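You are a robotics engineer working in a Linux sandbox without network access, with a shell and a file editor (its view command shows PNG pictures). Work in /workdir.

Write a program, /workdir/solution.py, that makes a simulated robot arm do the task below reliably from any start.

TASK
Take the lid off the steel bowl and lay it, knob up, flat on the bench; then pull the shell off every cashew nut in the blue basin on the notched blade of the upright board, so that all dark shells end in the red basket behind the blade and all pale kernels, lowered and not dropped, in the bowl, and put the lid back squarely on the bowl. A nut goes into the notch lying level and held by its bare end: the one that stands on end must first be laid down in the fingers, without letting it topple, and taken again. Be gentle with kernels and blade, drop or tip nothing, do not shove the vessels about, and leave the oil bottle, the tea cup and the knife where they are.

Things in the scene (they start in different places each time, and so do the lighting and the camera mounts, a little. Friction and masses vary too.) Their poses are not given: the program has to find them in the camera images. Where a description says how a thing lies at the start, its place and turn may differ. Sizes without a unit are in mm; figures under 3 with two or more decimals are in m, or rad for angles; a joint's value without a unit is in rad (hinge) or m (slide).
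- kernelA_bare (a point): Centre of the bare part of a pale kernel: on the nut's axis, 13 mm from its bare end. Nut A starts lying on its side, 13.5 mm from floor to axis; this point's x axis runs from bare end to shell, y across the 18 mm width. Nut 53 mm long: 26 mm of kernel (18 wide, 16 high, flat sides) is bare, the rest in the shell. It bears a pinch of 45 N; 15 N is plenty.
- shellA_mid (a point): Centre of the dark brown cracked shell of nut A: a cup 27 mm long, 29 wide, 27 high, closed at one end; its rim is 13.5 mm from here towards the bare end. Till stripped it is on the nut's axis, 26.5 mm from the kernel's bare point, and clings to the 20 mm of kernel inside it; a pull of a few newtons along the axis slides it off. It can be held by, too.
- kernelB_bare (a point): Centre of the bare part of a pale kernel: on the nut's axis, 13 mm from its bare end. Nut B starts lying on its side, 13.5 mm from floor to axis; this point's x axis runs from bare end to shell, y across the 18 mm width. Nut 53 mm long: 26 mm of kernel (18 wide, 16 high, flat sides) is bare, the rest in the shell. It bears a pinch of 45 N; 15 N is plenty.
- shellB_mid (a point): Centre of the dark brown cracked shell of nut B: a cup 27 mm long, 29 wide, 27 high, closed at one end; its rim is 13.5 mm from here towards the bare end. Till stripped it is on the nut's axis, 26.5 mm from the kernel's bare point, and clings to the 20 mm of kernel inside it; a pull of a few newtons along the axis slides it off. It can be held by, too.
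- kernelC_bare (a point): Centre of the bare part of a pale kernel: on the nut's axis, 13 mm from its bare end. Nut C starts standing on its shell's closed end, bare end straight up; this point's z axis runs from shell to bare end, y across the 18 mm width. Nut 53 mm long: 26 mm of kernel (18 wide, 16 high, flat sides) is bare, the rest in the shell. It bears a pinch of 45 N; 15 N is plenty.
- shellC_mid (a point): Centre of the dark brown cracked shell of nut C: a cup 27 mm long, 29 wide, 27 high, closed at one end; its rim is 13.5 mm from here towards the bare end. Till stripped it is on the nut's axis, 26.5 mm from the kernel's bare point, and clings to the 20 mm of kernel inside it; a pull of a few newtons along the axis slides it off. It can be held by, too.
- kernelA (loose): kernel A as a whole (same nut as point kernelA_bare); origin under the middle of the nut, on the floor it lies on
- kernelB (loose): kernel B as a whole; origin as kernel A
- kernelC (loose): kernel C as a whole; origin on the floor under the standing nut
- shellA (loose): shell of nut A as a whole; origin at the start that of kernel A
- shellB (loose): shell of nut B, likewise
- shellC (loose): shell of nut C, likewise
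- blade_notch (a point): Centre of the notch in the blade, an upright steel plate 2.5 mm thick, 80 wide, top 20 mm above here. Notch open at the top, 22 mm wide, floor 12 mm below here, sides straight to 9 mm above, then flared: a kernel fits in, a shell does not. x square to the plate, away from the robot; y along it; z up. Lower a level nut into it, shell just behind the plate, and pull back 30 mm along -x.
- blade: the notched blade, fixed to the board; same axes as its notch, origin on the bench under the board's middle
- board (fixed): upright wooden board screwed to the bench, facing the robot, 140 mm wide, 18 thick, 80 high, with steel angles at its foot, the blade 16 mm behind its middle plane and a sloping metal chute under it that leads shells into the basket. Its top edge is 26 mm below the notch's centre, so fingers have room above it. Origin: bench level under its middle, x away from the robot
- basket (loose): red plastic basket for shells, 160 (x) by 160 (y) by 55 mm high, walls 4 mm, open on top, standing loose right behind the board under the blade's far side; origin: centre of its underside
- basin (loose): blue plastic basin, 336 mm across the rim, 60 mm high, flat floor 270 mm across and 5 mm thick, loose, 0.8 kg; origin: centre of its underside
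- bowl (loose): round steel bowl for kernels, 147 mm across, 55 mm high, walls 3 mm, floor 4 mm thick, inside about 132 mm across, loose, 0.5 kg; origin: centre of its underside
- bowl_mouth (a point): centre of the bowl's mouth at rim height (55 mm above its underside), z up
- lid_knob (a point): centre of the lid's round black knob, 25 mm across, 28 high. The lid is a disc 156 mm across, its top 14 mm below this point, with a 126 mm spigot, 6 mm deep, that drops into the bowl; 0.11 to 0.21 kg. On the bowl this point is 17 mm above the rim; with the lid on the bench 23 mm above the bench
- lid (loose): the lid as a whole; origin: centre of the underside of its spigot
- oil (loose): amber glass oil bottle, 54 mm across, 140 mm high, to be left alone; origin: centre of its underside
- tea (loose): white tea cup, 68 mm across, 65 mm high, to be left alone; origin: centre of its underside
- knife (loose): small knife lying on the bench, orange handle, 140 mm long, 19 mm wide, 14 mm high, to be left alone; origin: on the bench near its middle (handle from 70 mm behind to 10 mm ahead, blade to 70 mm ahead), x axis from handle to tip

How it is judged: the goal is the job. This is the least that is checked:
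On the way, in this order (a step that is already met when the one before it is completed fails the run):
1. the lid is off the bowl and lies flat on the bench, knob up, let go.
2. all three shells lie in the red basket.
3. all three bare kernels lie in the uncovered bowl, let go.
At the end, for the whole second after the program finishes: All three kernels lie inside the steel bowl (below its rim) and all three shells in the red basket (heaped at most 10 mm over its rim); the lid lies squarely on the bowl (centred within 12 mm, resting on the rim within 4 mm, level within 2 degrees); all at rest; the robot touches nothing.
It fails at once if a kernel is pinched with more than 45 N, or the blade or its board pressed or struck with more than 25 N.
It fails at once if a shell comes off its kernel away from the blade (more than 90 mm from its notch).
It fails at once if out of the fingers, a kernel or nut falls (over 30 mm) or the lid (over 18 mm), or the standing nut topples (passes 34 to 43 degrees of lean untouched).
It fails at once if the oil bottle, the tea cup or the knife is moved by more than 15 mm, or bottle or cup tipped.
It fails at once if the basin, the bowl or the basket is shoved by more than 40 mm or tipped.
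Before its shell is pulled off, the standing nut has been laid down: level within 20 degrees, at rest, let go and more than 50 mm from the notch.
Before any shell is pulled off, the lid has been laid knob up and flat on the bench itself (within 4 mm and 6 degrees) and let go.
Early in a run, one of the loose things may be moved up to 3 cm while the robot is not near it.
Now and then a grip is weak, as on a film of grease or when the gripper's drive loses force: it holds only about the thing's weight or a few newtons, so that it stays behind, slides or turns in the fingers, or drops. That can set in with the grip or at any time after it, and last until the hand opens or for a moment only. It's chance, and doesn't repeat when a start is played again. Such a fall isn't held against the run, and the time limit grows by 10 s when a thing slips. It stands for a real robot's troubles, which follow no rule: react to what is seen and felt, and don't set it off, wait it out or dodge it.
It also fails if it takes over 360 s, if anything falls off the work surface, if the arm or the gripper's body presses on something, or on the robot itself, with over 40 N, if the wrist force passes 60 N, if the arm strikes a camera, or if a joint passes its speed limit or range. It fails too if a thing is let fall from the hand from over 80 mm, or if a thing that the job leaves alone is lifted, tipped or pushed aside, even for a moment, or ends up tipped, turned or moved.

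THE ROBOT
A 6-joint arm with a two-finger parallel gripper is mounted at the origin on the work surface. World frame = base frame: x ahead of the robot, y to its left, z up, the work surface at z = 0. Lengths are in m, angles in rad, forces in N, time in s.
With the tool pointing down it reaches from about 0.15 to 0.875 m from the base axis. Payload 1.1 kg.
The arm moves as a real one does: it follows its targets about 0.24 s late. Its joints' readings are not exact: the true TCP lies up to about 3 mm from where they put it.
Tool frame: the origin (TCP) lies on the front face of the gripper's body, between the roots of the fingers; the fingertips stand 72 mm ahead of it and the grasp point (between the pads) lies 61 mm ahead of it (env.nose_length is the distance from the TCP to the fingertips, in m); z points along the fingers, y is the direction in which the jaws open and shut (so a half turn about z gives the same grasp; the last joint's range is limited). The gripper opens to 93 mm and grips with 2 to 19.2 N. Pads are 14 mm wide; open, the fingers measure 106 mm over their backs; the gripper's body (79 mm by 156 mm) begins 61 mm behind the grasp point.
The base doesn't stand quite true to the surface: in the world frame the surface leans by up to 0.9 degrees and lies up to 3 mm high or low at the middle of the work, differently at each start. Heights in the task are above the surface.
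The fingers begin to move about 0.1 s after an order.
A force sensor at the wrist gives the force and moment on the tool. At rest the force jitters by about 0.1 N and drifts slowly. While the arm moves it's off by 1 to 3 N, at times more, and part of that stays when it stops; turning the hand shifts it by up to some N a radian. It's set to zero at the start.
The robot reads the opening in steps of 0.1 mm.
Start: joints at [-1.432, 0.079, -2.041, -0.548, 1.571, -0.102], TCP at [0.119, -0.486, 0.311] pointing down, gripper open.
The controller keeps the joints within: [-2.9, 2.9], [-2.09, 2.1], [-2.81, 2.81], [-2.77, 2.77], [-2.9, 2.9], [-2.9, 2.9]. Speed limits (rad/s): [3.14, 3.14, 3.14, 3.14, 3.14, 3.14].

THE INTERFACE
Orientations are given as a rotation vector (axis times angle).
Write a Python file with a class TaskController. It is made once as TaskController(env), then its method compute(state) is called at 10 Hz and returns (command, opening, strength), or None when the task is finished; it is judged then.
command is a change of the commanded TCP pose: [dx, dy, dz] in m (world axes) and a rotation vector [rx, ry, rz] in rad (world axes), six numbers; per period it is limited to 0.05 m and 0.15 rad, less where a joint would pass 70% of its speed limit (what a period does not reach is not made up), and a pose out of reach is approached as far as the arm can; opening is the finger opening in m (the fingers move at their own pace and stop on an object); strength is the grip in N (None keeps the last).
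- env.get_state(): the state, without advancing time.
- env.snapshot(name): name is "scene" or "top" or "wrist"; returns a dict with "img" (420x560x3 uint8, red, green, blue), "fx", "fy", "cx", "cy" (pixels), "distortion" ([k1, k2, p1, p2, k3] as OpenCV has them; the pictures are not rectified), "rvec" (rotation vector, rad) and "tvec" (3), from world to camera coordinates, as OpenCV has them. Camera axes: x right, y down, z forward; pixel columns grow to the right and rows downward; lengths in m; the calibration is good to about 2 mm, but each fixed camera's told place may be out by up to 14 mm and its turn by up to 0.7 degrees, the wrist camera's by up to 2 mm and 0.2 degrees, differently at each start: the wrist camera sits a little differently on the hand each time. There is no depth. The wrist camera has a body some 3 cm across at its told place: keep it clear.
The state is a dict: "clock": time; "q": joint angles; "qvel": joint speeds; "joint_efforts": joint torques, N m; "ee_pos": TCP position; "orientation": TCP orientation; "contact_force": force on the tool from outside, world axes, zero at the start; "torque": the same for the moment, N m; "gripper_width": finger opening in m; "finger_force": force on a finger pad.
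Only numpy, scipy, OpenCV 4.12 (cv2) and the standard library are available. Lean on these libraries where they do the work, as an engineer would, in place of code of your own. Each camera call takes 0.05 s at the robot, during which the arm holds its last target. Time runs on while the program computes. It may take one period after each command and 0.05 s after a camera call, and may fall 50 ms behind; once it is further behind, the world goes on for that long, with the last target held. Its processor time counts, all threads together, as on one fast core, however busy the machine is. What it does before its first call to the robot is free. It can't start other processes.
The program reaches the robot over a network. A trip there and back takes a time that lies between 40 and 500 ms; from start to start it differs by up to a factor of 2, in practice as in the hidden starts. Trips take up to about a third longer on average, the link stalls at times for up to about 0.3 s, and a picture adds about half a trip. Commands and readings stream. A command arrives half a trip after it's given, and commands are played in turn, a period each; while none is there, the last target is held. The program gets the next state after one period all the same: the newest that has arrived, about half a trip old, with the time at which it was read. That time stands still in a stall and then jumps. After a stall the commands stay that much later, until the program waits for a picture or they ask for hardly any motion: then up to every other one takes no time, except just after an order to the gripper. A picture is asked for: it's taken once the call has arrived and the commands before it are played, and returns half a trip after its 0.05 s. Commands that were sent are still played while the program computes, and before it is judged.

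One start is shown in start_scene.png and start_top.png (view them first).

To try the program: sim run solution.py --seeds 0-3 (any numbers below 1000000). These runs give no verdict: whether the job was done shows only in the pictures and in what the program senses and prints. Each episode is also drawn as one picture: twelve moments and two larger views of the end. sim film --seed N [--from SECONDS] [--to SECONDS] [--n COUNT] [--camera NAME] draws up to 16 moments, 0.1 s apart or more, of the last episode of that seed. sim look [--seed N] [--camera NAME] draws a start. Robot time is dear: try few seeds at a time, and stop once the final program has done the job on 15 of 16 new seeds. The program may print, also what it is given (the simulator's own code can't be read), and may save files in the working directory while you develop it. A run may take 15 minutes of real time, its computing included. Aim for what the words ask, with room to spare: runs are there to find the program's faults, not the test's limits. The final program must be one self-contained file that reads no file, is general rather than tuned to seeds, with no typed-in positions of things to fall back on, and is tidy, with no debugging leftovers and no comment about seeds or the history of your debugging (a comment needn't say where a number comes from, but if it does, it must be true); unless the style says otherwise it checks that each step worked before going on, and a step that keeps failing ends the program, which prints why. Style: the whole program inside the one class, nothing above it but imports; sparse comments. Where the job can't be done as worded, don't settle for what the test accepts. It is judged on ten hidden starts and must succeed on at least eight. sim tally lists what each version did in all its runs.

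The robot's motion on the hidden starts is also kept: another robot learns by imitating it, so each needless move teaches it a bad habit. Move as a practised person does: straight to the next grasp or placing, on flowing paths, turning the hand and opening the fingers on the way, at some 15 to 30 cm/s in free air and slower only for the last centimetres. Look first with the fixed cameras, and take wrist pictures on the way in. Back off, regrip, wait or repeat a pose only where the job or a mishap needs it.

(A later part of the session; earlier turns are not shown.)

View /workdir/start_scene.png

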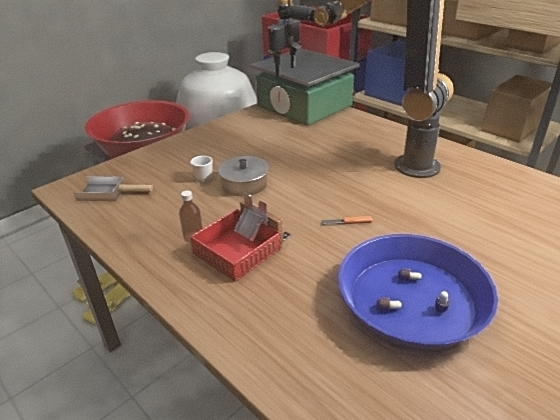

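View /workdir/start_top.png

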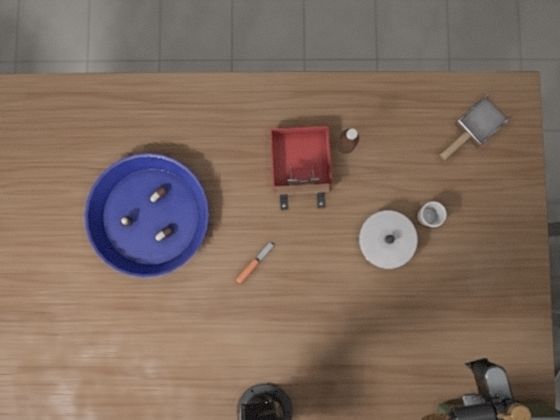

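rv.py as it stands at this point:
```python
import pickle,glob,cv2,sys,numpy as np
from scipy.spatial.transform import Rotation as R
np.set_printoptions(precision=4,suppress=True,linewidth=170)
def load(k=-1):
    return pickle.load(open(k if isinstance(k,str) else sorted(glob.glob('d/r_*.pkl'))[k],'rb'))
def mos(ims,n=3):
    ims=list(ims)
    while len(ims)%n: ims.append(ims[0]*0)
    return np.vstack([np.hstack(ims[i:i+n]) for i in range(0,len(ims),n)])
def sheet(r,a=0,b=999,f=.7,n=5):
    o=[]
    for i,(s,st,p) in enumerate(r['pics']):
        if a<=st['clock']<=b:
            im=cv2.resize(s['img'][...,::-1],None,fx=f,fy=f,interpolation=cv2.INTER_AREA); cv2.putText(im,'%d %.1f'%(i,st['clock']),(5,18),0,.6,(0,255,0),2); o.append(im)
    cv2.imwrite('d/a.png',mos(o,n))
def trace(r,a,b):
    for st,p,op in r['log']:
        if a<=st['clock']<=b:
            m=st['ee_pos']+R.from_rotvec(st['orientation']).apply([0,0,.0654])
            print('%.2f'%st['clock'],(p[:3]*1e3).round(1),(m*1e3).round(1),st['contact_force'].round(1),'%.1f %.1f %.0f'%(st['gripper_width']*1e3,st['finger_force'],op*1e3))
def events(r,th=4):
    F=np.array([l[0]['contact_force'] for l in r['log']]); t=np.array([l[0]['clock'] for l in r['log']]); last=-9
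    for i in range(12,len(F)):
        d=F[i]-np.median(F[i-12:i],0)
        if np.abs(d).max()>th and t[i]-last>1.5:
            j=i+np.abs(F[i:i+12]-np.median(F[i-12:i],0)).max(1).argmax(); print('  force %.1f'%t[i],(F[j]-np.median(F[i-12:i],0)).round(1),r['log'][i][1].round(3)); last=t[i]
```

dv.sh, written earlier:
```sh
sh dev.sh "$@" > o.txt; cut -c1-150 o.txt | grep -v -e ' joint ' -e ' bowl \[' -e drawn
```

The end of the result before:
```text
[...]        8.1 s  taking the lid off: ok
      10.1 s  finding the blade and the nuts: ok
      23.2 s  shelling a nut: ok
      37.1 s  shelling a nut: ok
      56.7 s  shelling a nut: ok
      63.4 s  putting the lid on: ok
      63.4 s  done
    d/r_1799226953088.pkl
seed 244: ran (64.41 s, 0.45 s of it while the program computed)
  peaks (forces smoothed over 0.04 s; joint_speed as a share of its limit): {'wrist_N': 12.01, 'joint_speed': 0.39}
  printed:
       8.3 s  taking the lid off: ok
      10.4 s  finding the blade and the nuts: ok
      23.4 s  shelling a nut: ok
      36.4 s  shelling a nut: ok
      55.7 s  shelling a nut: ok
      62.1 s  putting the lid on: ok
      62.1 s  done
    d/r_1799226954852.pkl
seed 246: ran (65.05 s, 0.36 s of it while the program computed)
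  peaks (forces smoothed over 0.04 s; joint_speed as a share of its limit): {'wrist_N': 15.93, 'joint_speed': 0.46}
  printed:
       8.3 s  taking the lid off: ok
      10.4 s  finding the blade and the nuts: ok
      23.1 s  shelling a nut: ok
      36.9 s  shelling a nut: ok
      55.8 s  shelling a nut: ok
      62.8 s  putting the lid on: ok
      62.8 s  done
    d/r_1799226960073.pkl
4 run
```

```bash
cd /workdir && python3 -c "
from rv import *
for f in sorted(glob.glob('d/r_*.pkl'))[-4:]:
    print(f); events(load(f),4)
sheet(load('d/r_1799226960073.pkl'),0,999,.6,5)
"; ls -t pics | head -4
```

View /workdir/d/a.png

```text
d/r_1799226953088.pkl
  force 5.2 [-1.9 -0.8 -4.7] [ 0.356 -0.298  0.099 -0.728  0.   ]
  force 28.9 [-0.6 -0.6  4.8] [ 0.555  0.382  0.08  -1.803  0.   ]
  force 60.2 [-1.1  1.5  6.6] [ 0.241 -0.298  0.024 -0.889  0.   ]
d/r_1799226954852.pkl
  force 8.0 [-1.7  2.8 11.7] [ 0.27  -0.366  0.024 -0.934  0.   ]
  force 28.9 [-0.3  0.4  4.2] [ 0.469  0.267  0.091 -1.203  0.   ]
  force 59.0 [-0.9  2.   6.3] [ 0.27  -0.367  0.031 -0.934  0.   ]
d/r_1799226960073.pkl
  force 5.1 [-1.2  0.4  5. ] [ 0.487 -0.302  0.1   -0.546  0.   ]
  force 7.8 [-2.9  3.8 16.7] [ 0.303 -0.306  0.02  -0.791  0.   ]
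  force 38.9 [4.3 1.3 1.3] [0.527 0.067 0.157 0.12  0.504]
  force 49.2 [ 1.8  1.1 -4.1] [ 0.491  0.098  0.151 -0.347  0.   ]
  force 59.5 [-0.8  1.5  5.7] [ 0.301 -0.308  0.027 -0.791  0.   ]
d/r_1799226965950.pkl
  force 4.8 [-0.9  0.3  4.7] [ 0.553 -0.331  0.097 -0.549  0.   ]
  force 7.5 [-1.5  2.3 12. ] [ 0.357 -0.335  0.025 -0.753  0.   ]
  force 20.3 [0.6 1.6 4.5] [ 0.557 -0.331  0.12  -0.536  0.   ]
  force 23.9 [-1.6 -5.9  0.8] [ 0.55  -0.08   0.167  0.459  0.   ]
  force 30.5 [-5.2  0.8  0.3] [0.565 0.059 0.155 0.433 0.   ]
  force 44.8 [-0.1 -0.5  4.7] [ 0.538  0.291  0.018 -0.963 -0.873]
  force 61.1 [-0.1  0.1  4.8] [ 0.531 -0.316  0.013 -0.536  0.   ]
  force 64.6 [-1.3  1.2  5.3] [ 0.356 -0.336  0.04  -0.753  0.   ]
film_43_246.png
film_43_244.png
film_43_228.png
film_43_222.png
```

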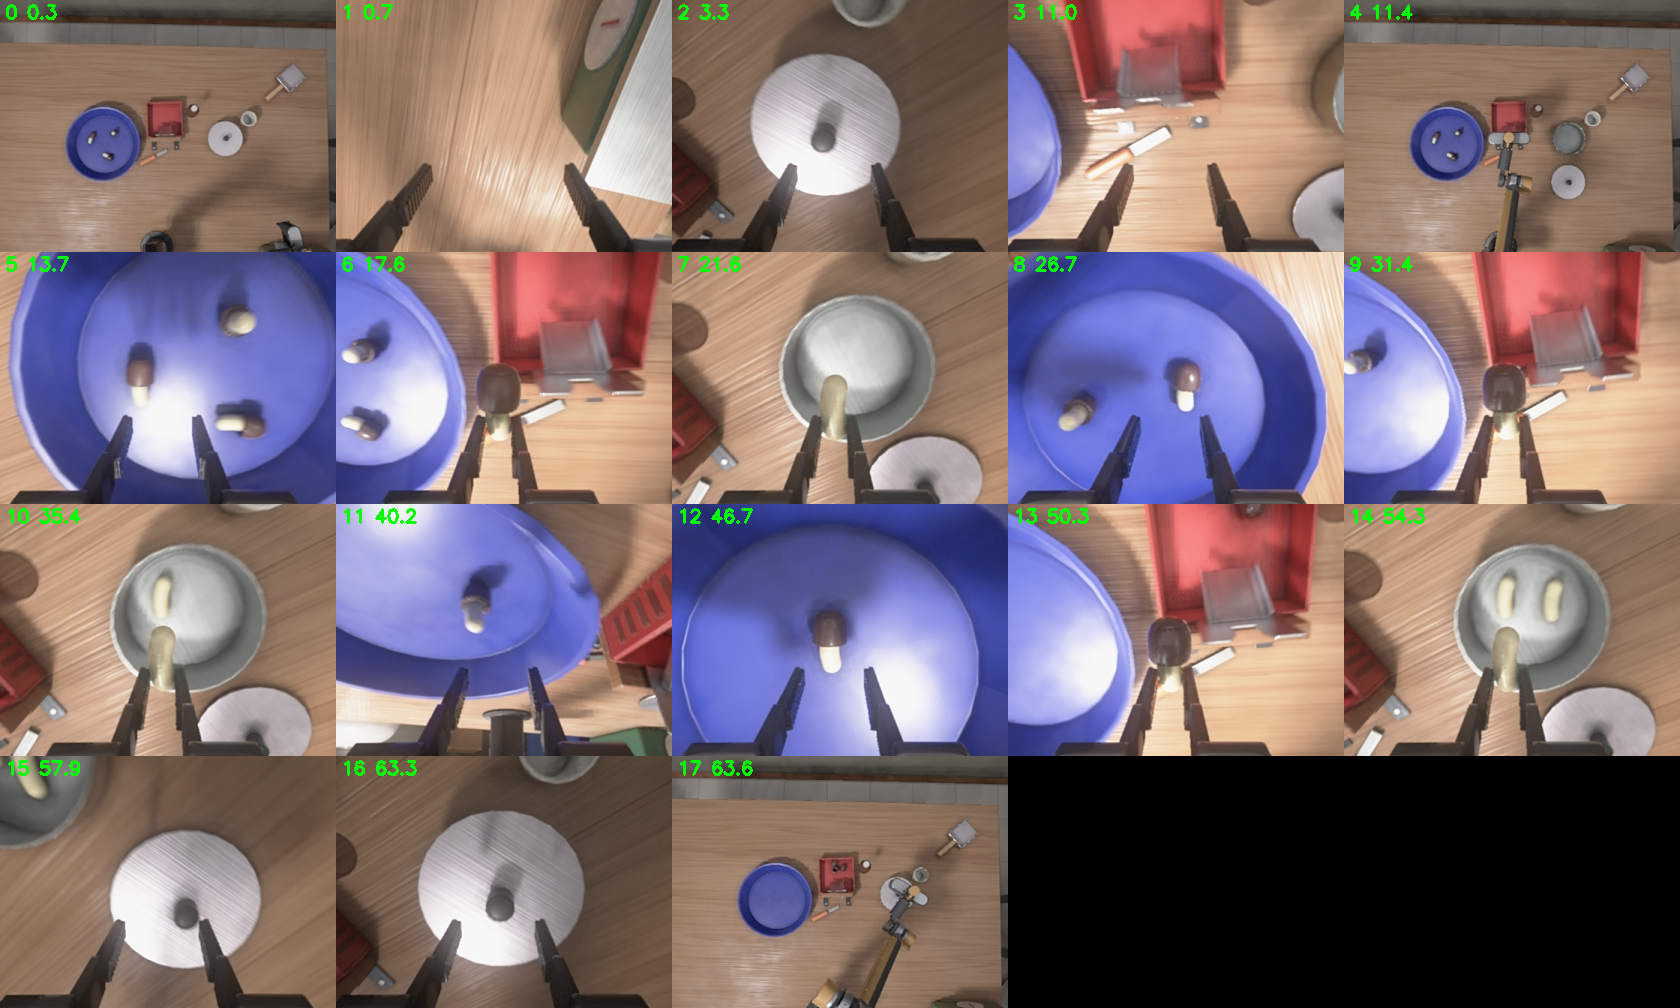

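```bash
cd /workdir && md5sum solution.py; sim run solution.py --seeds 300-307 > f3.txt 2>&1; cat f3.txt
```

```text
944a81cdd51809d87e02ab37c4b75e92  solution.py
seed 300: ran (70.79 s, 0.26 s of it while the program computed)
  peaks (forces smoothed over 0.04 s; joint_speed as a share of its limit): {'wrist_N': 5.67, 'joint_speed': 0.42}
  printed:
       8.1 s  taking the lid off: ok
      10.8 s  finding the blade and the nuts: ok
      23.8 s  shelling a nut: ok
      37.7 s  shelling a nut: ok
      49.9 s  shelling a nut: the grip went weak
      61.7 s  shelling a nut: ok
      68.4 s  putting the lid on: ok
      68.4 s  done
seed 301: ran (67.84 s, 0.24 s of it while the program computed)
  peaks (forces smoothed over 0.04 s; joint_speed as a share of its limit): {'wrist_N': 13.43, 'joint_speed': 0.51}
  printed:
       7.9 s  taking the lid off: ok
      10.2 s  finding the blade and the nuts: ok
      22.7 s  shelling a nut: ok
      38.5 s  shelling a nut: ok
      58.8 s  shelling a nut: ok
      65.5 s  putting the lid on: ok
      65.5 s  done
seed 302: ran (68.58 s, 0.28 s of it while the program computed)
  peaks (forces smoothed over 0.04 s; joint_speed as a share of its limit): {'wrist_N': 14.01, 'joint_speed': 0.49}
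  printed:
       8.2 s  taking the lid off: ok
      10.3 s  finding the blade and the nuts: ok
      22.5 s  shelling a nut: ok
      29.0 s  shelling a nut: the grip went weak
      41.2 s  shelling a nut: ok
      60.0 s  shelling a nut: ok
      66.5 s  putting the lid on: ok
      66.5 s  done
seed 303: ran (67.13 s, 0.34 s of it while the program computed)
  peaks (forces smoothed over 0.04 s; joint_speed as a share of its limit): {'wrist_N': 10.9, 'joint_speed': 0.42}
  printed:
       8.4 s  taking the lid off: ok
      10.6 s  finding the blade and the nuts: ok
      22.9 s  shelling a nut: ok
      38.6 s  shelling a nut: ok
      58.2 s  shelling a nut: ok
      64.9 s  putting the lid on: ok
      64.9 s  done
seed 304: ran (65.57 s, 0.34 s of it while the program computed)
  peaks (forces smoothed over 0.04 s; joint_speed as a share of its limit): {'wrist_N': 5.68, 'joint_speed': 0.43}
  printed:
       7.8 s  taking the lid off: ok
      10.2 s  finding the blade and the nuts: ok
      24.2 s  shelling a nut: ok
      37.9 s  shelling a nut: ok
      57.1 s  shelling a nut: ok
      63.5 s  putting the lid on: ok
      63.5 s  done
seed 305: ran (64.3 s, 0.2 s of it while the program computed)
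  peaks (forces smoothed over 0.04 s; joint_speed as a share of its limit): {'wrist_N': 9.1, 'joint_speed': 0.46}
  printed:
       7.9 s  taking the lid off: ok
      10.2 s  finding the blade and the nuts: ok
      22.5 s  shelling a nut: ok
      35.9 s  shelling a nut: ok
      55.7 s  shelling a nut: ok
      62.2 s  putting the lid on: ok
      62.2 s  done
seed 306: ran (64.56 s, 0.36 s of it while the program computed)
  peaks (forces smoothed over 0.04 s; joint_speed as a share of its limit): {'wrist_N': 4.51, 'joint_speed': 0.47}
  printed:
       8.1 s  taking the lid off: ok
      10.6 s  finding the blade and the nuts: ok
      23.9 s  shelling a nut: ok
      37.2 s  shelling a nut: ok
      56.1 s  shelling a nut: ok
      62.5 s  putting the lid on: ok
      62.5 s  done
seed 307: ran (60.45 s, 0.31 s of it while the program computed)
  peaks (forces smoothed over 0.04 s; joint_speed as a share of its limit): {'wrist_N': 5.77, 'joint_speed': 0.4}
  printed:
       7.7 s  taking the lid off: ok
       9.8 s  finding the blade and the nuts: ok
      22.2 s  shelling a nut: ok
      34.9 s  shelling a nut: ok
      52.1 s  shelling a nut: ok
      58.5 s  putting the lid on: ok
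      58.5 s  done
seed 300 drawn, picture: /workdir/pics/film_51_300.png
seed 301 drawn, picture: /workdir/pics/film_51_301.png
seed 302 drawn, picture: /workdir/pics/film_51_302.png
seed 303 drawn, picture: /workdir/pics/film_51_303.png
seed 304 drawn, picture: /workdir/pics/film_51_304.png
seed 305 drawn, picture: /workdir/pics/film_51_305.png
seed 306 drawn, picture: /workdir/pics/film_51_306.png
seed 307 drawn, picture: /workdir/pics/film_51_307.png
8 run
```

```bash
cd /workdir && sim run solution.py --seeds 308-315 > f4.txt 2>&1; cat f4.txt; python3 -c "
import cv2,glob
from rv import mos
fs=sorted(glob.glob('pics/film_*_3[01][0-9].png'),key=lambda f:f[-7:])
o=[]
for f in fs:
    im=cv2.imread(f)[675:]; w=cv2.resize(im[:,:600],(360,270)); t=cv2.resize(im[130:330,680:1100],None,fx=1.35,fy=1.35,interpolation=cv2.INTER_CUBIC)
    v=cv2.hconcat([w,t]); cv2.putText(v,f[-7:-4],(5,40),0,.8,(0,255,0),2); o.append(v)
cv2.imwrite('d/a.png',mos(o[:8],2)); cv2.imwrite('d/b.png',mos(o[8:],2))"; sim tally | tail -6
```

View /workdir/d/a.png

View /workdir/d/b.png

```text
seed 308: ran (69.0 s, 0.3 s of it while the program computed)
  peaks (forces smoothed over 0.04 s; joint_speed as a share of its limit): {'wrist_N': 26.06, 'joint_speed': 0.4}
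  printed:
       7.8 s  taking the lid off: ok
      10.3 s  finding the blade and the nuts: ok
      23.3 s  shelling a nut: ok
      37.5 s  shelling a nut: ok
      56.4 s  shelling a nut: ok
      60.5 s  putting the lid on: it slipped out of the fingers
      66.8 s  putting the lid on: ok
      66.8 s  done
seed 309: ran (69.09 s, 0.22 s of it while the program computed)
  peaks (forces smoothed over 0.04 s; joint_speed as a share of its limit): {'wrist_N': 10.34, 'joint_speed': 0.41}
  printed:
       8.2 s  taking the lid off: ok
      10.9 s  finding the blade and the nuts: ok
      23.5 s  shelling a nut: ok
      39.2 s  shelling a nut: ok
      59.9 s  shelling a nut: ok
      66.7 s  putting the lid on: ok
      66.7 s  done
seed 310: ran (73.21 s, 0.27 s of it while the program computed)
  peaks (forces smoothed over 0.04 s; joint_speed as a share of its limit): {'wrist_N': 15.47, 'joint_speed': 0.4}
  printed:
       8.4 s  taking the lid off: ok
      10.7 s  finding the blade and the nuts: ok
      24.4 s  shelling a nut: ok
      39.3 s  shelling a nut: ok
      52.9 s  shelling a nut: the fingers got no proper hold
      64.1 s  shelling a nut: ok
      70.9 s  putting the lid on: ok
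      70.9 s  done
seed 311: ran (70.24 s, 0.35 s of it while the program computed)
  peaks (forces smoothed over 0.04 s; joint_speed as a share of its limit): {'wrist_N': 13.39, 'joint_speed': 0.43}
  printed:
       8.2 s  taking the lid off: ok
      10.7 s  finding the blade and the nuts: ok
      16.0 s  shelling a nut: the grip went weak
      27.8 s  shelling a nut: ok
      42.1 s  shelling a nut: ok
      61.2 s  shelling a nut: ok
      68.0 s  putting the lid on: ok
      68.0 s  done
seed 312: ran (69.63 s, 0.21 s of it while the program computed)
  peaks (forces smoothed over 0.04 s; joint_speed as a share of its limit): {'wrist_N': 10.15, 'joint_speed': 0.39}
  printed:
       7.8 s  taking the lid off: ok
       9.9 s  finding the blade and the nuts: ok
      24.1 s  shelling a nut: ok
      38.7 s  shelling a nut: ok
      50.1 s  shelling a nut: the grip went weak
      61.1 s  shelling a nut: ok
      67.4 s  putting the lid on: ok
      67.4 s  done
seed 313: ran (62.33 s, 0.28 s of it while the program computed)
  peaks (forces smoothed over 0.04 s; joint_speed as a share of its limit): {'wrist_N': 6.52, 'joint_speed': 0.44}
  printed:
       7.9 s  taking the lid off: ok
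      10.2 s  finding the blade and the nuts: ok
      21.5 s  shelling a nut: ok
      35.1 s  shelling a nut: ok
      53.9 s  shelling a nut: ok
      60.3 s  putting the lid on: ok
      60.3 s  giving up: fewer than three shells are to be seen in the basket
seed 314: ran (63.3 s, 0.31 s of it while the program computed)
  peaks (forces smoothed over 0.04 s; joint_speed as a share of its limit): {'wrist_N': 6.64, 'joint_speed': 0.49}
  printed:
       7.7 s  taking the lid off: ok
       9.7 s  finding the blade and the nuts: ok
      21.6 s  shelling a nut: ok
      35.1 s  shelling a nut: ok
      55.0 s  shelling a nut: ok
      61.4 s  putting the lid on: ok
      61.4 s  done
seed 315: ran (76.57 s, 0.47 s of it while the program computed)
  peaks (forces smoothed over 0.04 s; joint_speed as a share of its limit): {'wrist_N': 13.48, 'joint_speed': 0.49}
  printed:
       7.8 s  taking the lid off: ok
       9.8 s  finding the blade and the nuts: ok
      25.0 s  shelling a nut: ok
      39.9 s  shelling a nut: ok
      45.0 s  shelling a nut: the grip went weak
      50.7 s  shelling a nut: the fingers got no proper hold
      68.4 s  shelling a nut: ok
      74.6 s  putting the lid on: ok
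      74.6 s  done
seed 308 drawn, picture: /workdir/pics/film_59_308.png
seed 309 drawn, picture: /workdir/pics/film_59_309.png
seed 310 drawn, picture: /workdir/pics/film_59_310.png
seed 311 drawn, picture: /workdir/pics/film_59_311.png
seed 312 drawn, picture: /workdir/pics/film_59_312.png
seed 313 drawn, picture: /workdir/pics/film_59_313.png
seed 314 drawn, picture: /workdir/pics/film_59_314.png
seed 315 drawn, picture: /workdir/pics/film_59_315.png
8 run
version 13, dev.py: 1 runs, on seeds 14; peak wrist force 19 N, highest fall 35 mm, largest shift of a thing to be left alone 0 mm
version 14, dev.py: 1 runs, on seeds 11; peak wrist force 4 N, highest fall 29 mm, largest shift of a thing to be left alone 0 mm
version 15, solution.py: 4 runs, on seeds 100-103; peak wrist force 13 N, highest fall 37 mm, largest shift of a thing to be left alone 0 mm
version 16, solution.py: 4 runs, on seeds 102,104-106; peak wrist force 12 N, highest fall 45 mm, largest shift of a thing to be left alone 1 mm
version 17, dev.py: 4 runs, on seeds 222,228,244,246; peak wrist force 16 N, highest fall 40 mm, largest shift of a thing to be left alone 0 mm
version 18, solution.py as it stands: 16 runs, on seeds 300-315; peak wrist force 26 N, highest fall 46 mm, largest shift of a thing to be left alone 0 mm
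```

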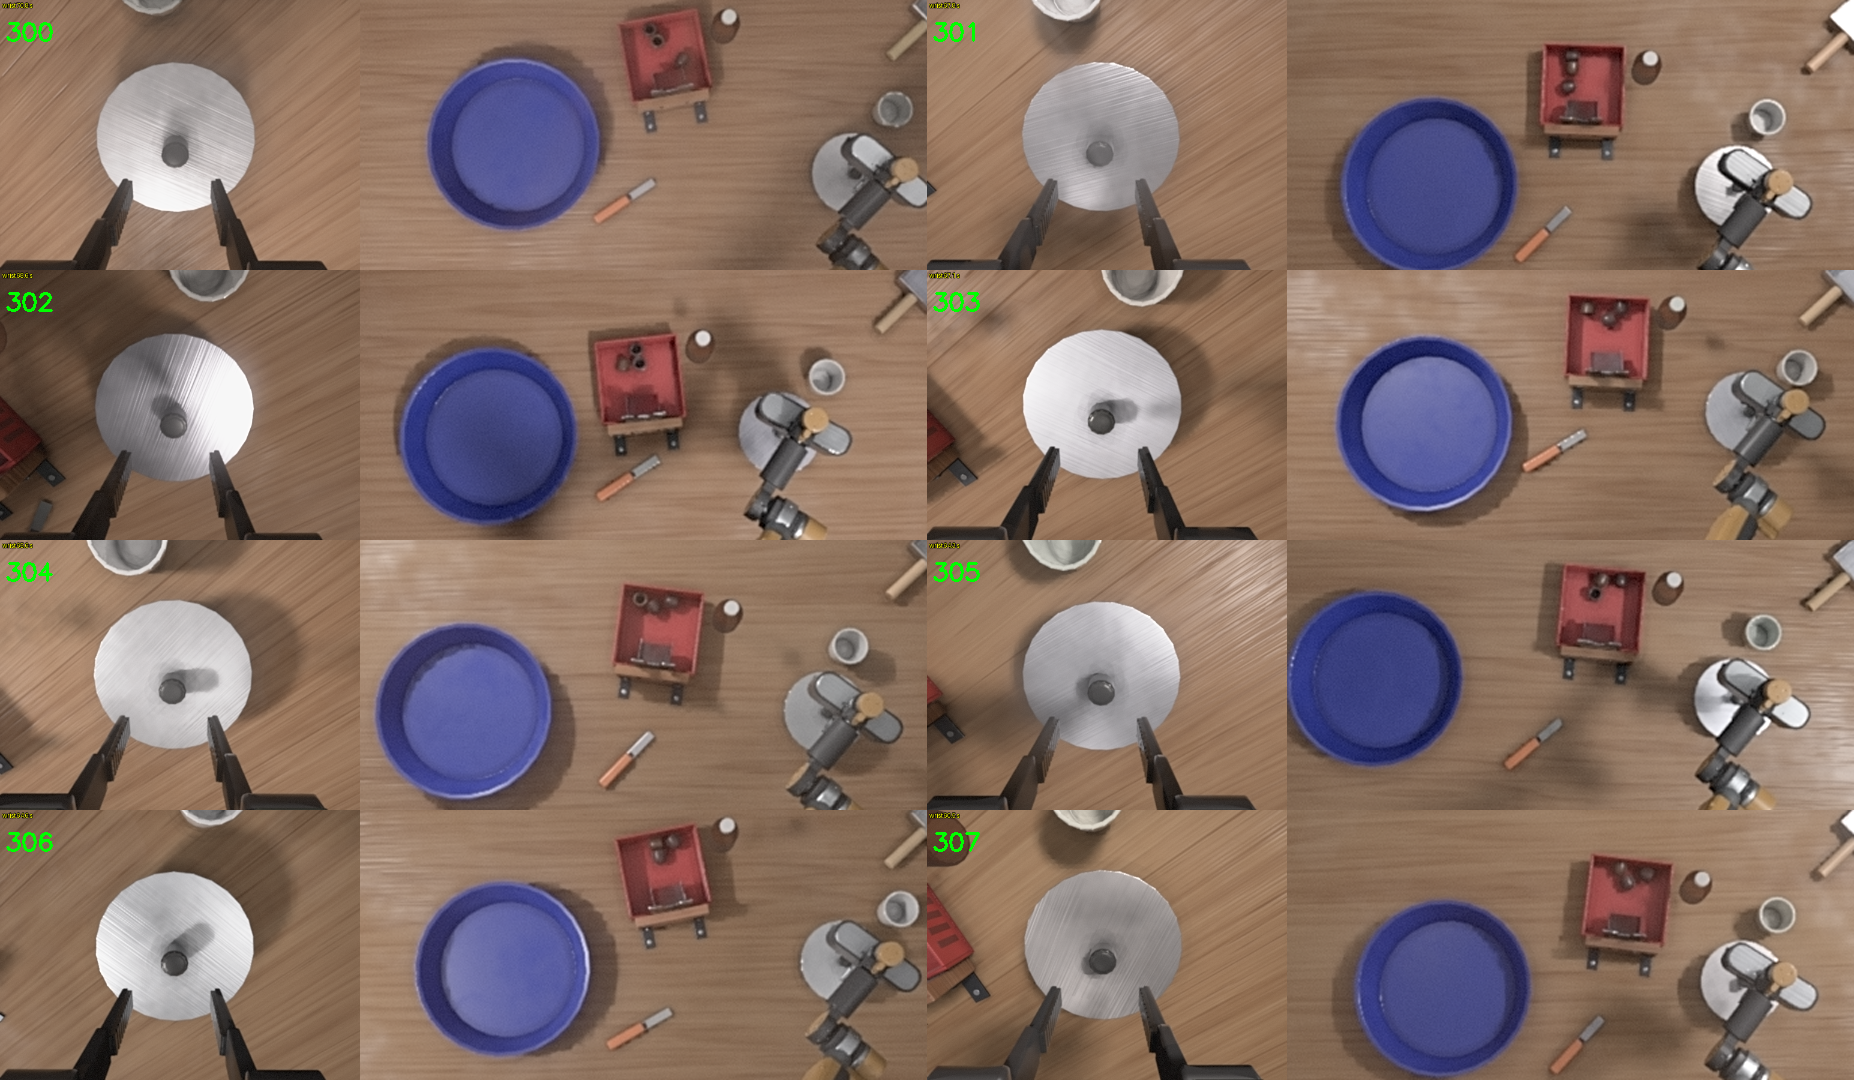

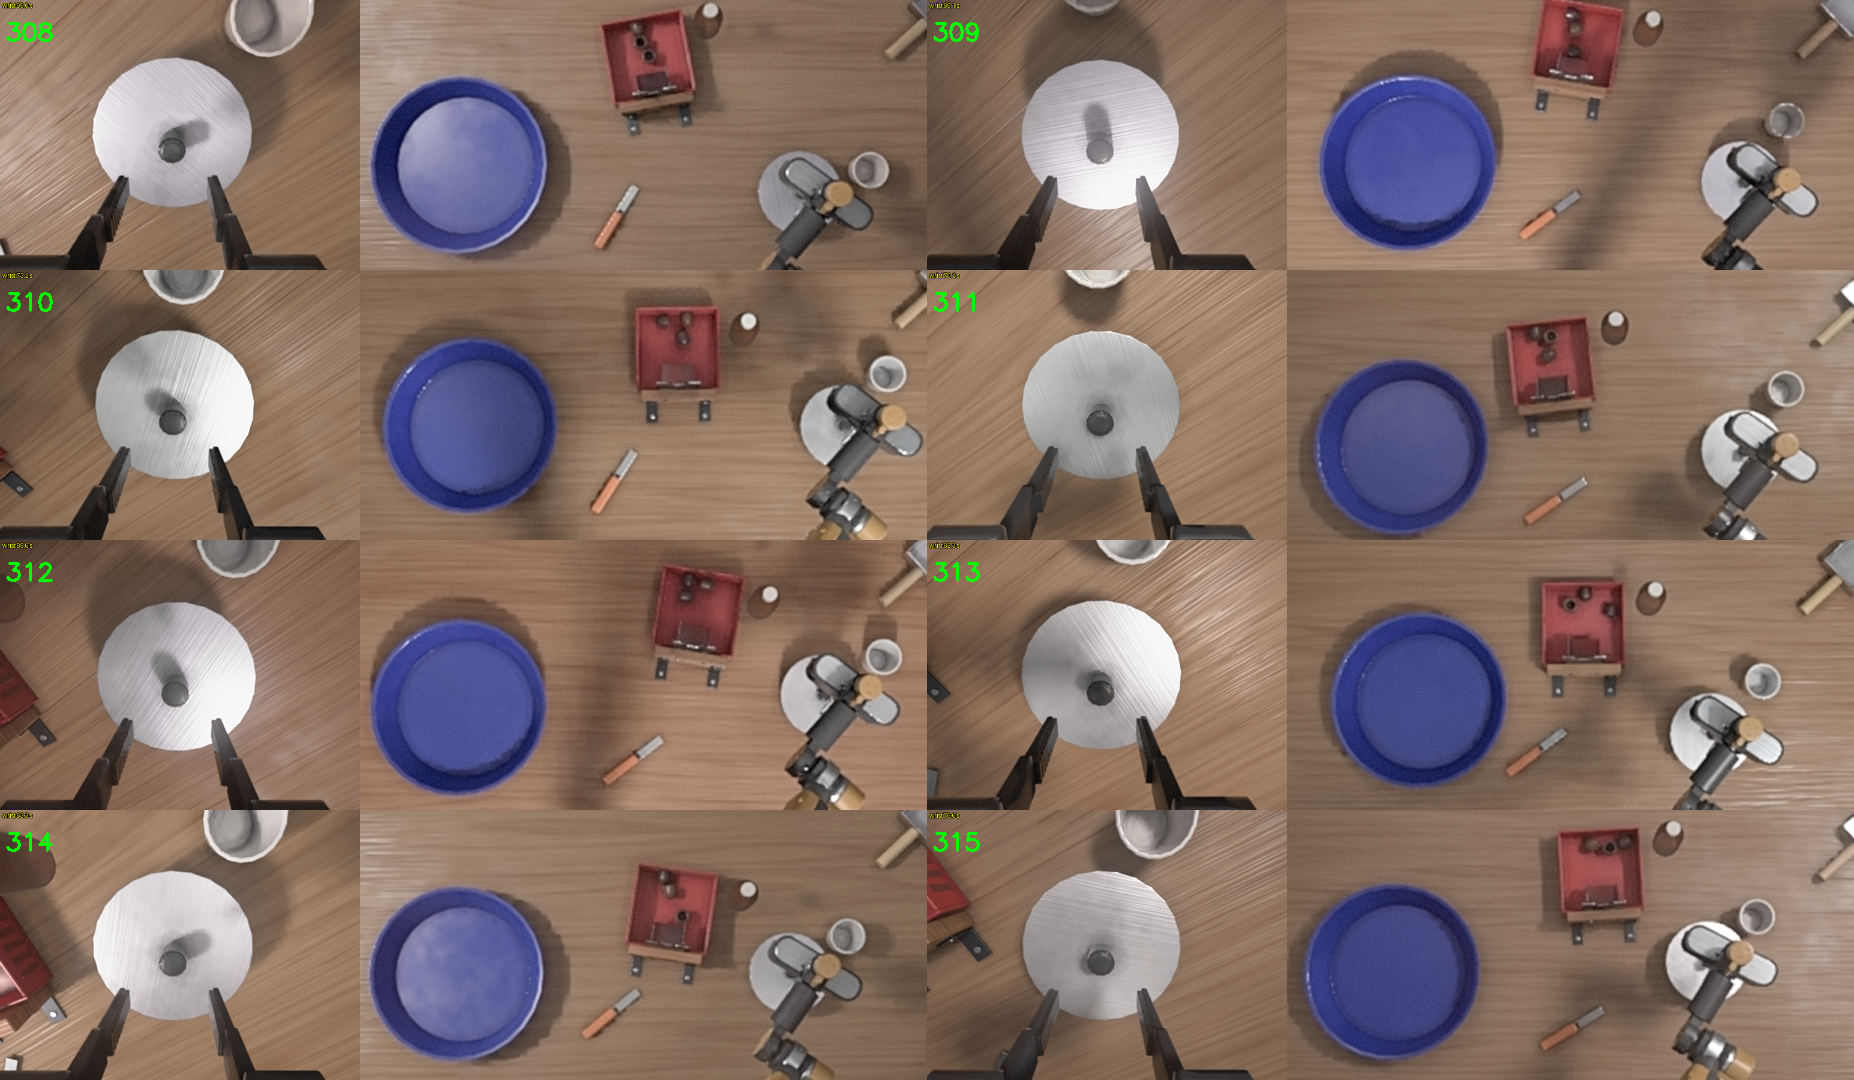

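```bash
cd /workdir && sim film --seed 308 --from 59.5 --to 65.5 --n 16 --camera wrist; for s in 102 104 105 106; do sim film --seed $s --n 2 --camera top; done; python3 -c "
import cv2,glob
for f in sorted(glob.glob('pics/part*')): print(f,cv2.imread(f).shape)"
```

```text
picture: /workdir/pics/part_2_308.png
picture: /workdir/pics/part_3_102.png
picture: /workdir/pics/part_4_104.png
picture: /workdir/pics/part_5_105.png
picture: /workdir/pics/part_6_106.png
pics/part_0_5.png (675, 1200, 3)
pics/part_1_11.png (900, 1200, 3)
pics/part_2_308.png (900, 1200, 3)
pics/part_3_102.png (450, 1200, 3)
pics/part_4_104.png (450, 1200, 3)
pics/part_5_105.png (450, 1200, 3)
pics/part_6_106.png (450, 1200, 3)
```

View /workdir/pics/part_2_308.png

```bash
cd /workdir && python3 -c "
import cv2,glob,numpy as np
from rv import mos
o=[]
for f in ['3_102','4_104','5_105','6_106']:
    im=cv2.imread('pics/part_%s.png'%f); a,b=im[:,:600].astype('float32'),im[:,600:].astype('float32')
    b*=np.median(a,axis=(0,1))/np.median(b,axis=(0,1))
    d=(128+5*cv2.GaussianBlur(b-a,None,.7)).clip(0,255)
    o+=[cv2.resize(x[130:340,90:520].astype('uint8'),None,fx=2,fy=2) for x in (a,d)]
cv2.imwrite('d/a.png',mos(o,2))"
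```

View /workdir/d/a.png

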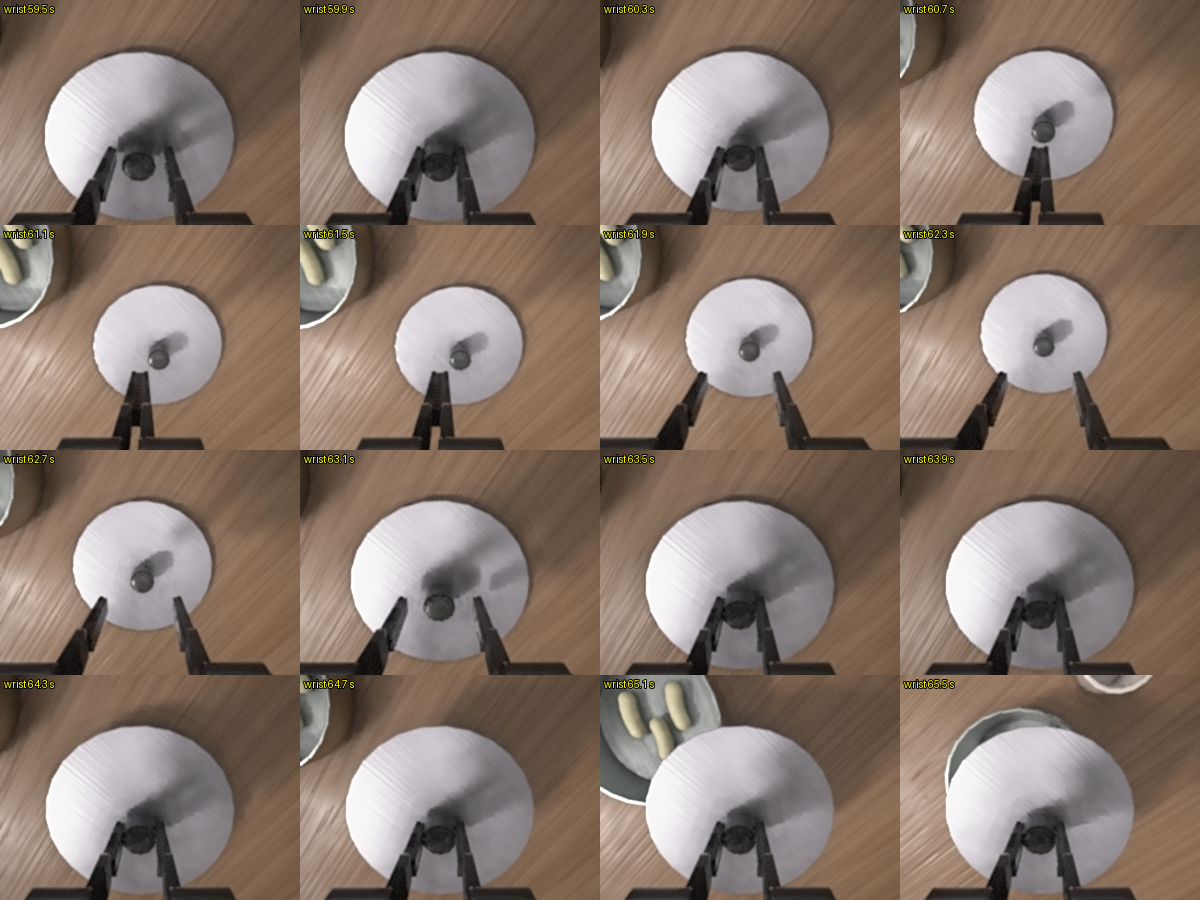

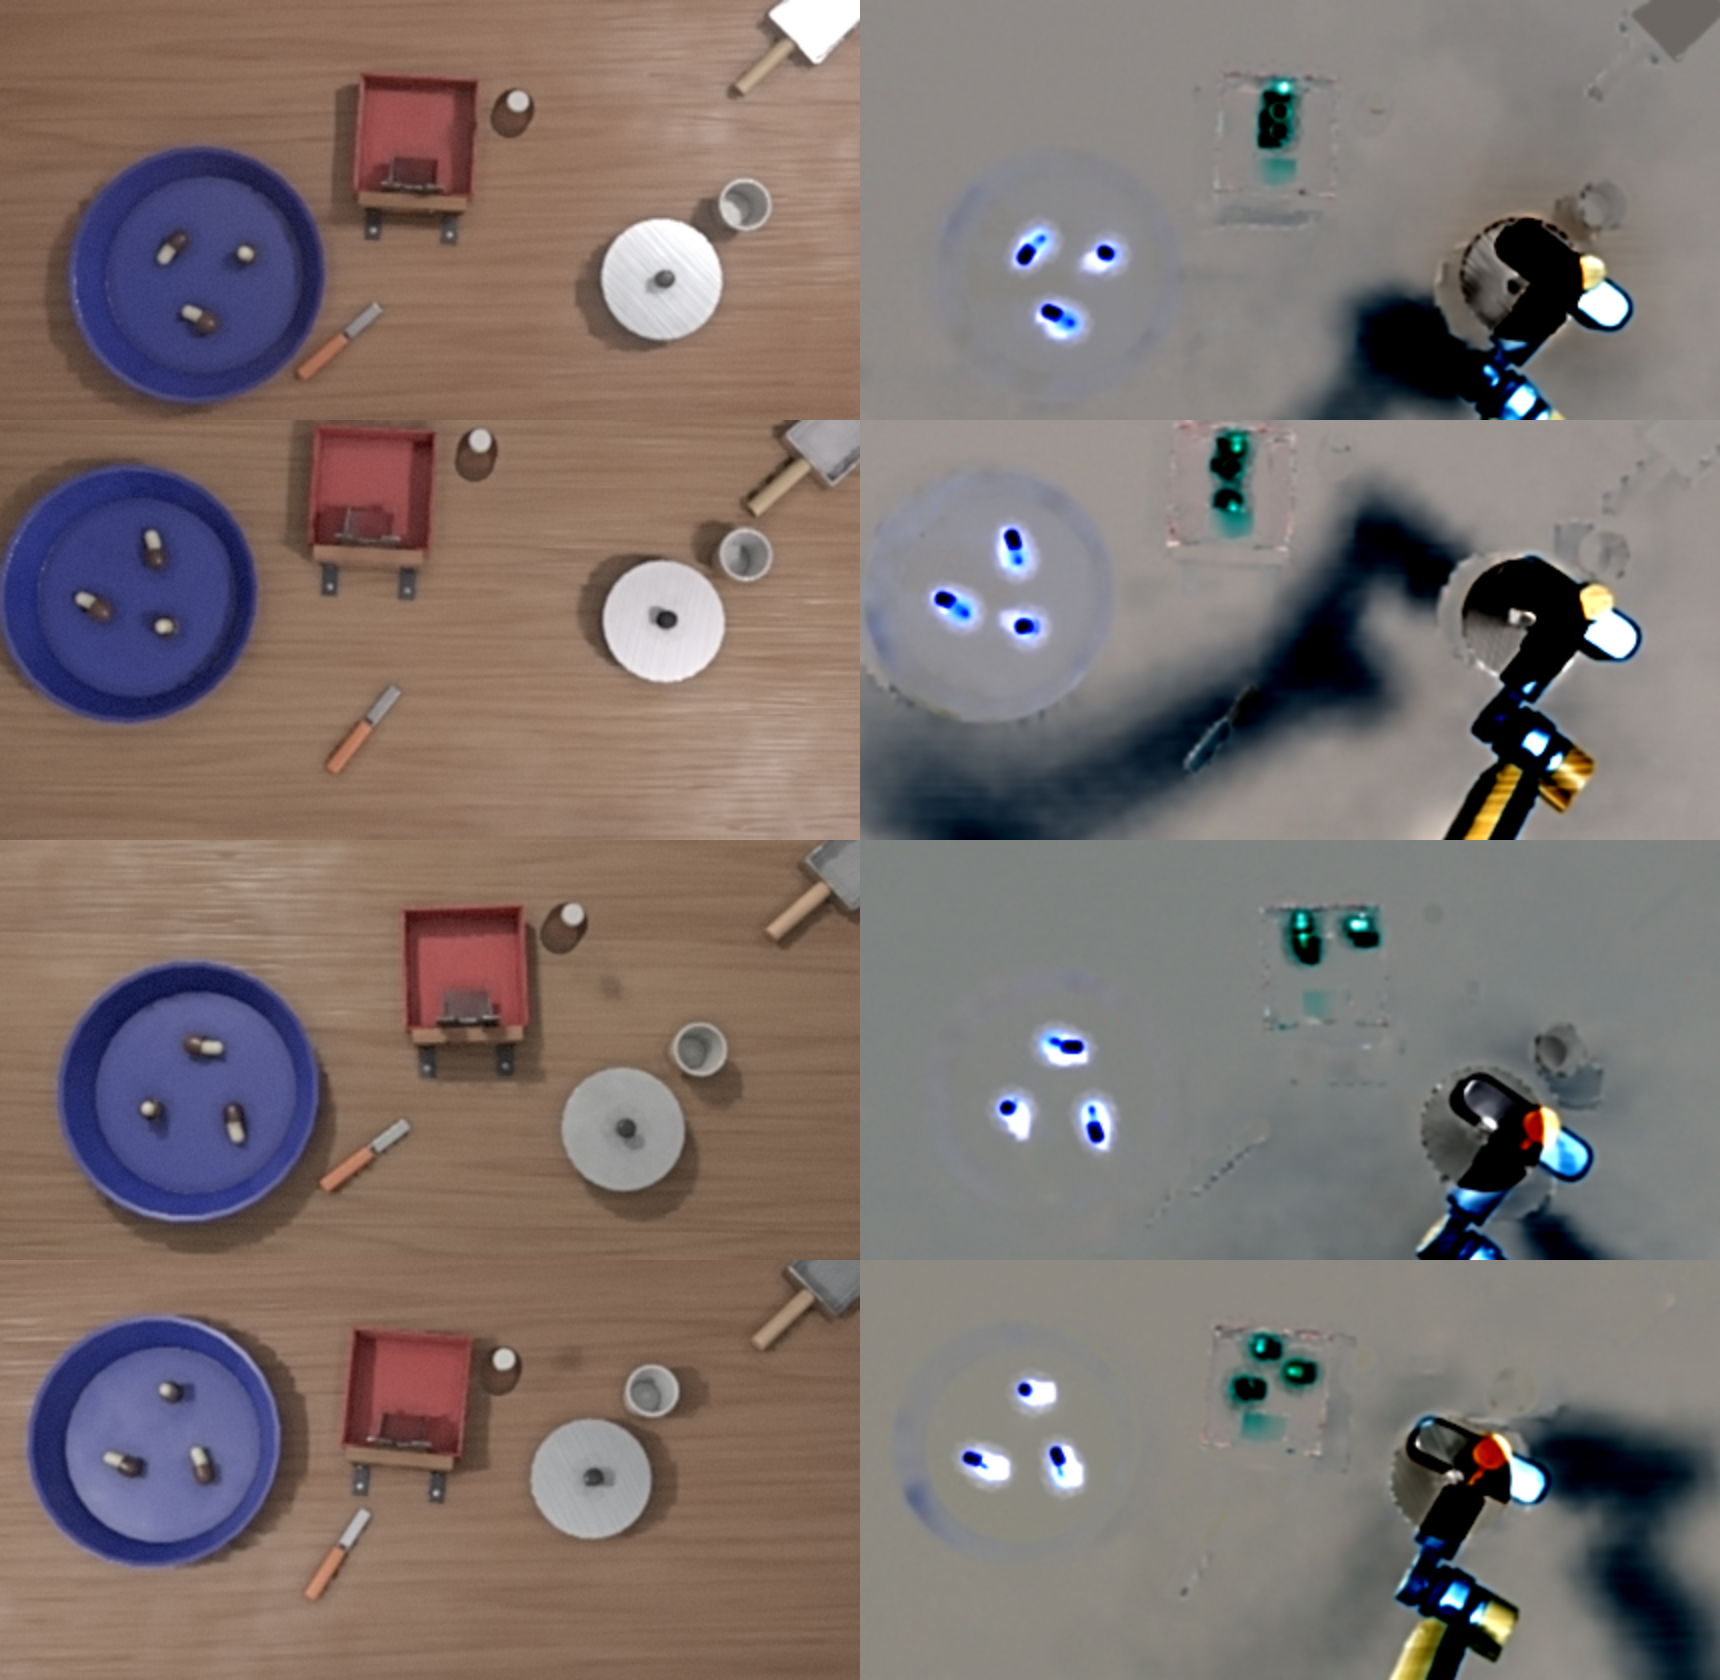

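```bash
cd /workdir && sh dv.sh 308 "" && python3 -c "
from rv import *
r=load(); events(r,4); print(r['at']['notch'],r['at']['bowl'])
for f in sorted(glob.glob('d/r_*.pkl'))[-5:]:
    r=load(f); n=r['at']['notch']; F=np.array([l[0]['contact_force'] for l in r['log']]); P=np.array([l[0]['ee_pos']-[0,0,.0654] for l in r['log']])
    k=np.where(np.linalg.norm(P-n[:3],axis=1)<.04)[0]; print('near notch',max(np.linalg.norm(F[i]-np.median(F[i-15:i],0)) for i in k).round(1))
"; md5sum solution.py
```

```text
seed 308: ran (76.1 s, 0.54 s of it while the program computed)
  peaks (forces smoothed over 0.04 s; joint_speed as a share of its limit): {'wrist_N': 7.26, 'joint_speed': 0.4}
  printed:
       8.0 s  taking the lid off: ok
      10.4 s  finding the blade and the nuts: ok
      25.3 s  shelling a nut: ok
      32.5 s  shelling a nut: the grip went weak
      48.5 s  shelling a nut: ok
      67.3 s  shelling a nut: ok
      73.9 s  putting the lid on: ok
      73.9 s  done
    d/r_1799227321362.pkl
1 run
  force 4.9 [ 1.2 -0.7 -4.3] [ 0.362 -0.317  0.097 -0.738  0.   ]
  force 37.1 [ 1.2 -0.4  4. ] [0.543 0.32  0.016 1.945 0.   ]
  force 51.6 [-0.1 -4.1 -0.7] [ 0.49   0.255  0.087 -0.659  0.698]
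  force 70.7 [-0.8  1.7  7. ] [ 0.223 -0.319  0.02  -0.958  0.   ]
[ 0.6116 -0.044   0.1044  0.1752] [ 0.4245 -0.3154 -0.0033]
near notch 3.0
near notch 3.1
near notch 2.9
near notch 4.1
near notch 2.9
944a81cdd51809d87e02ab37c4b75e92  solution.py
```

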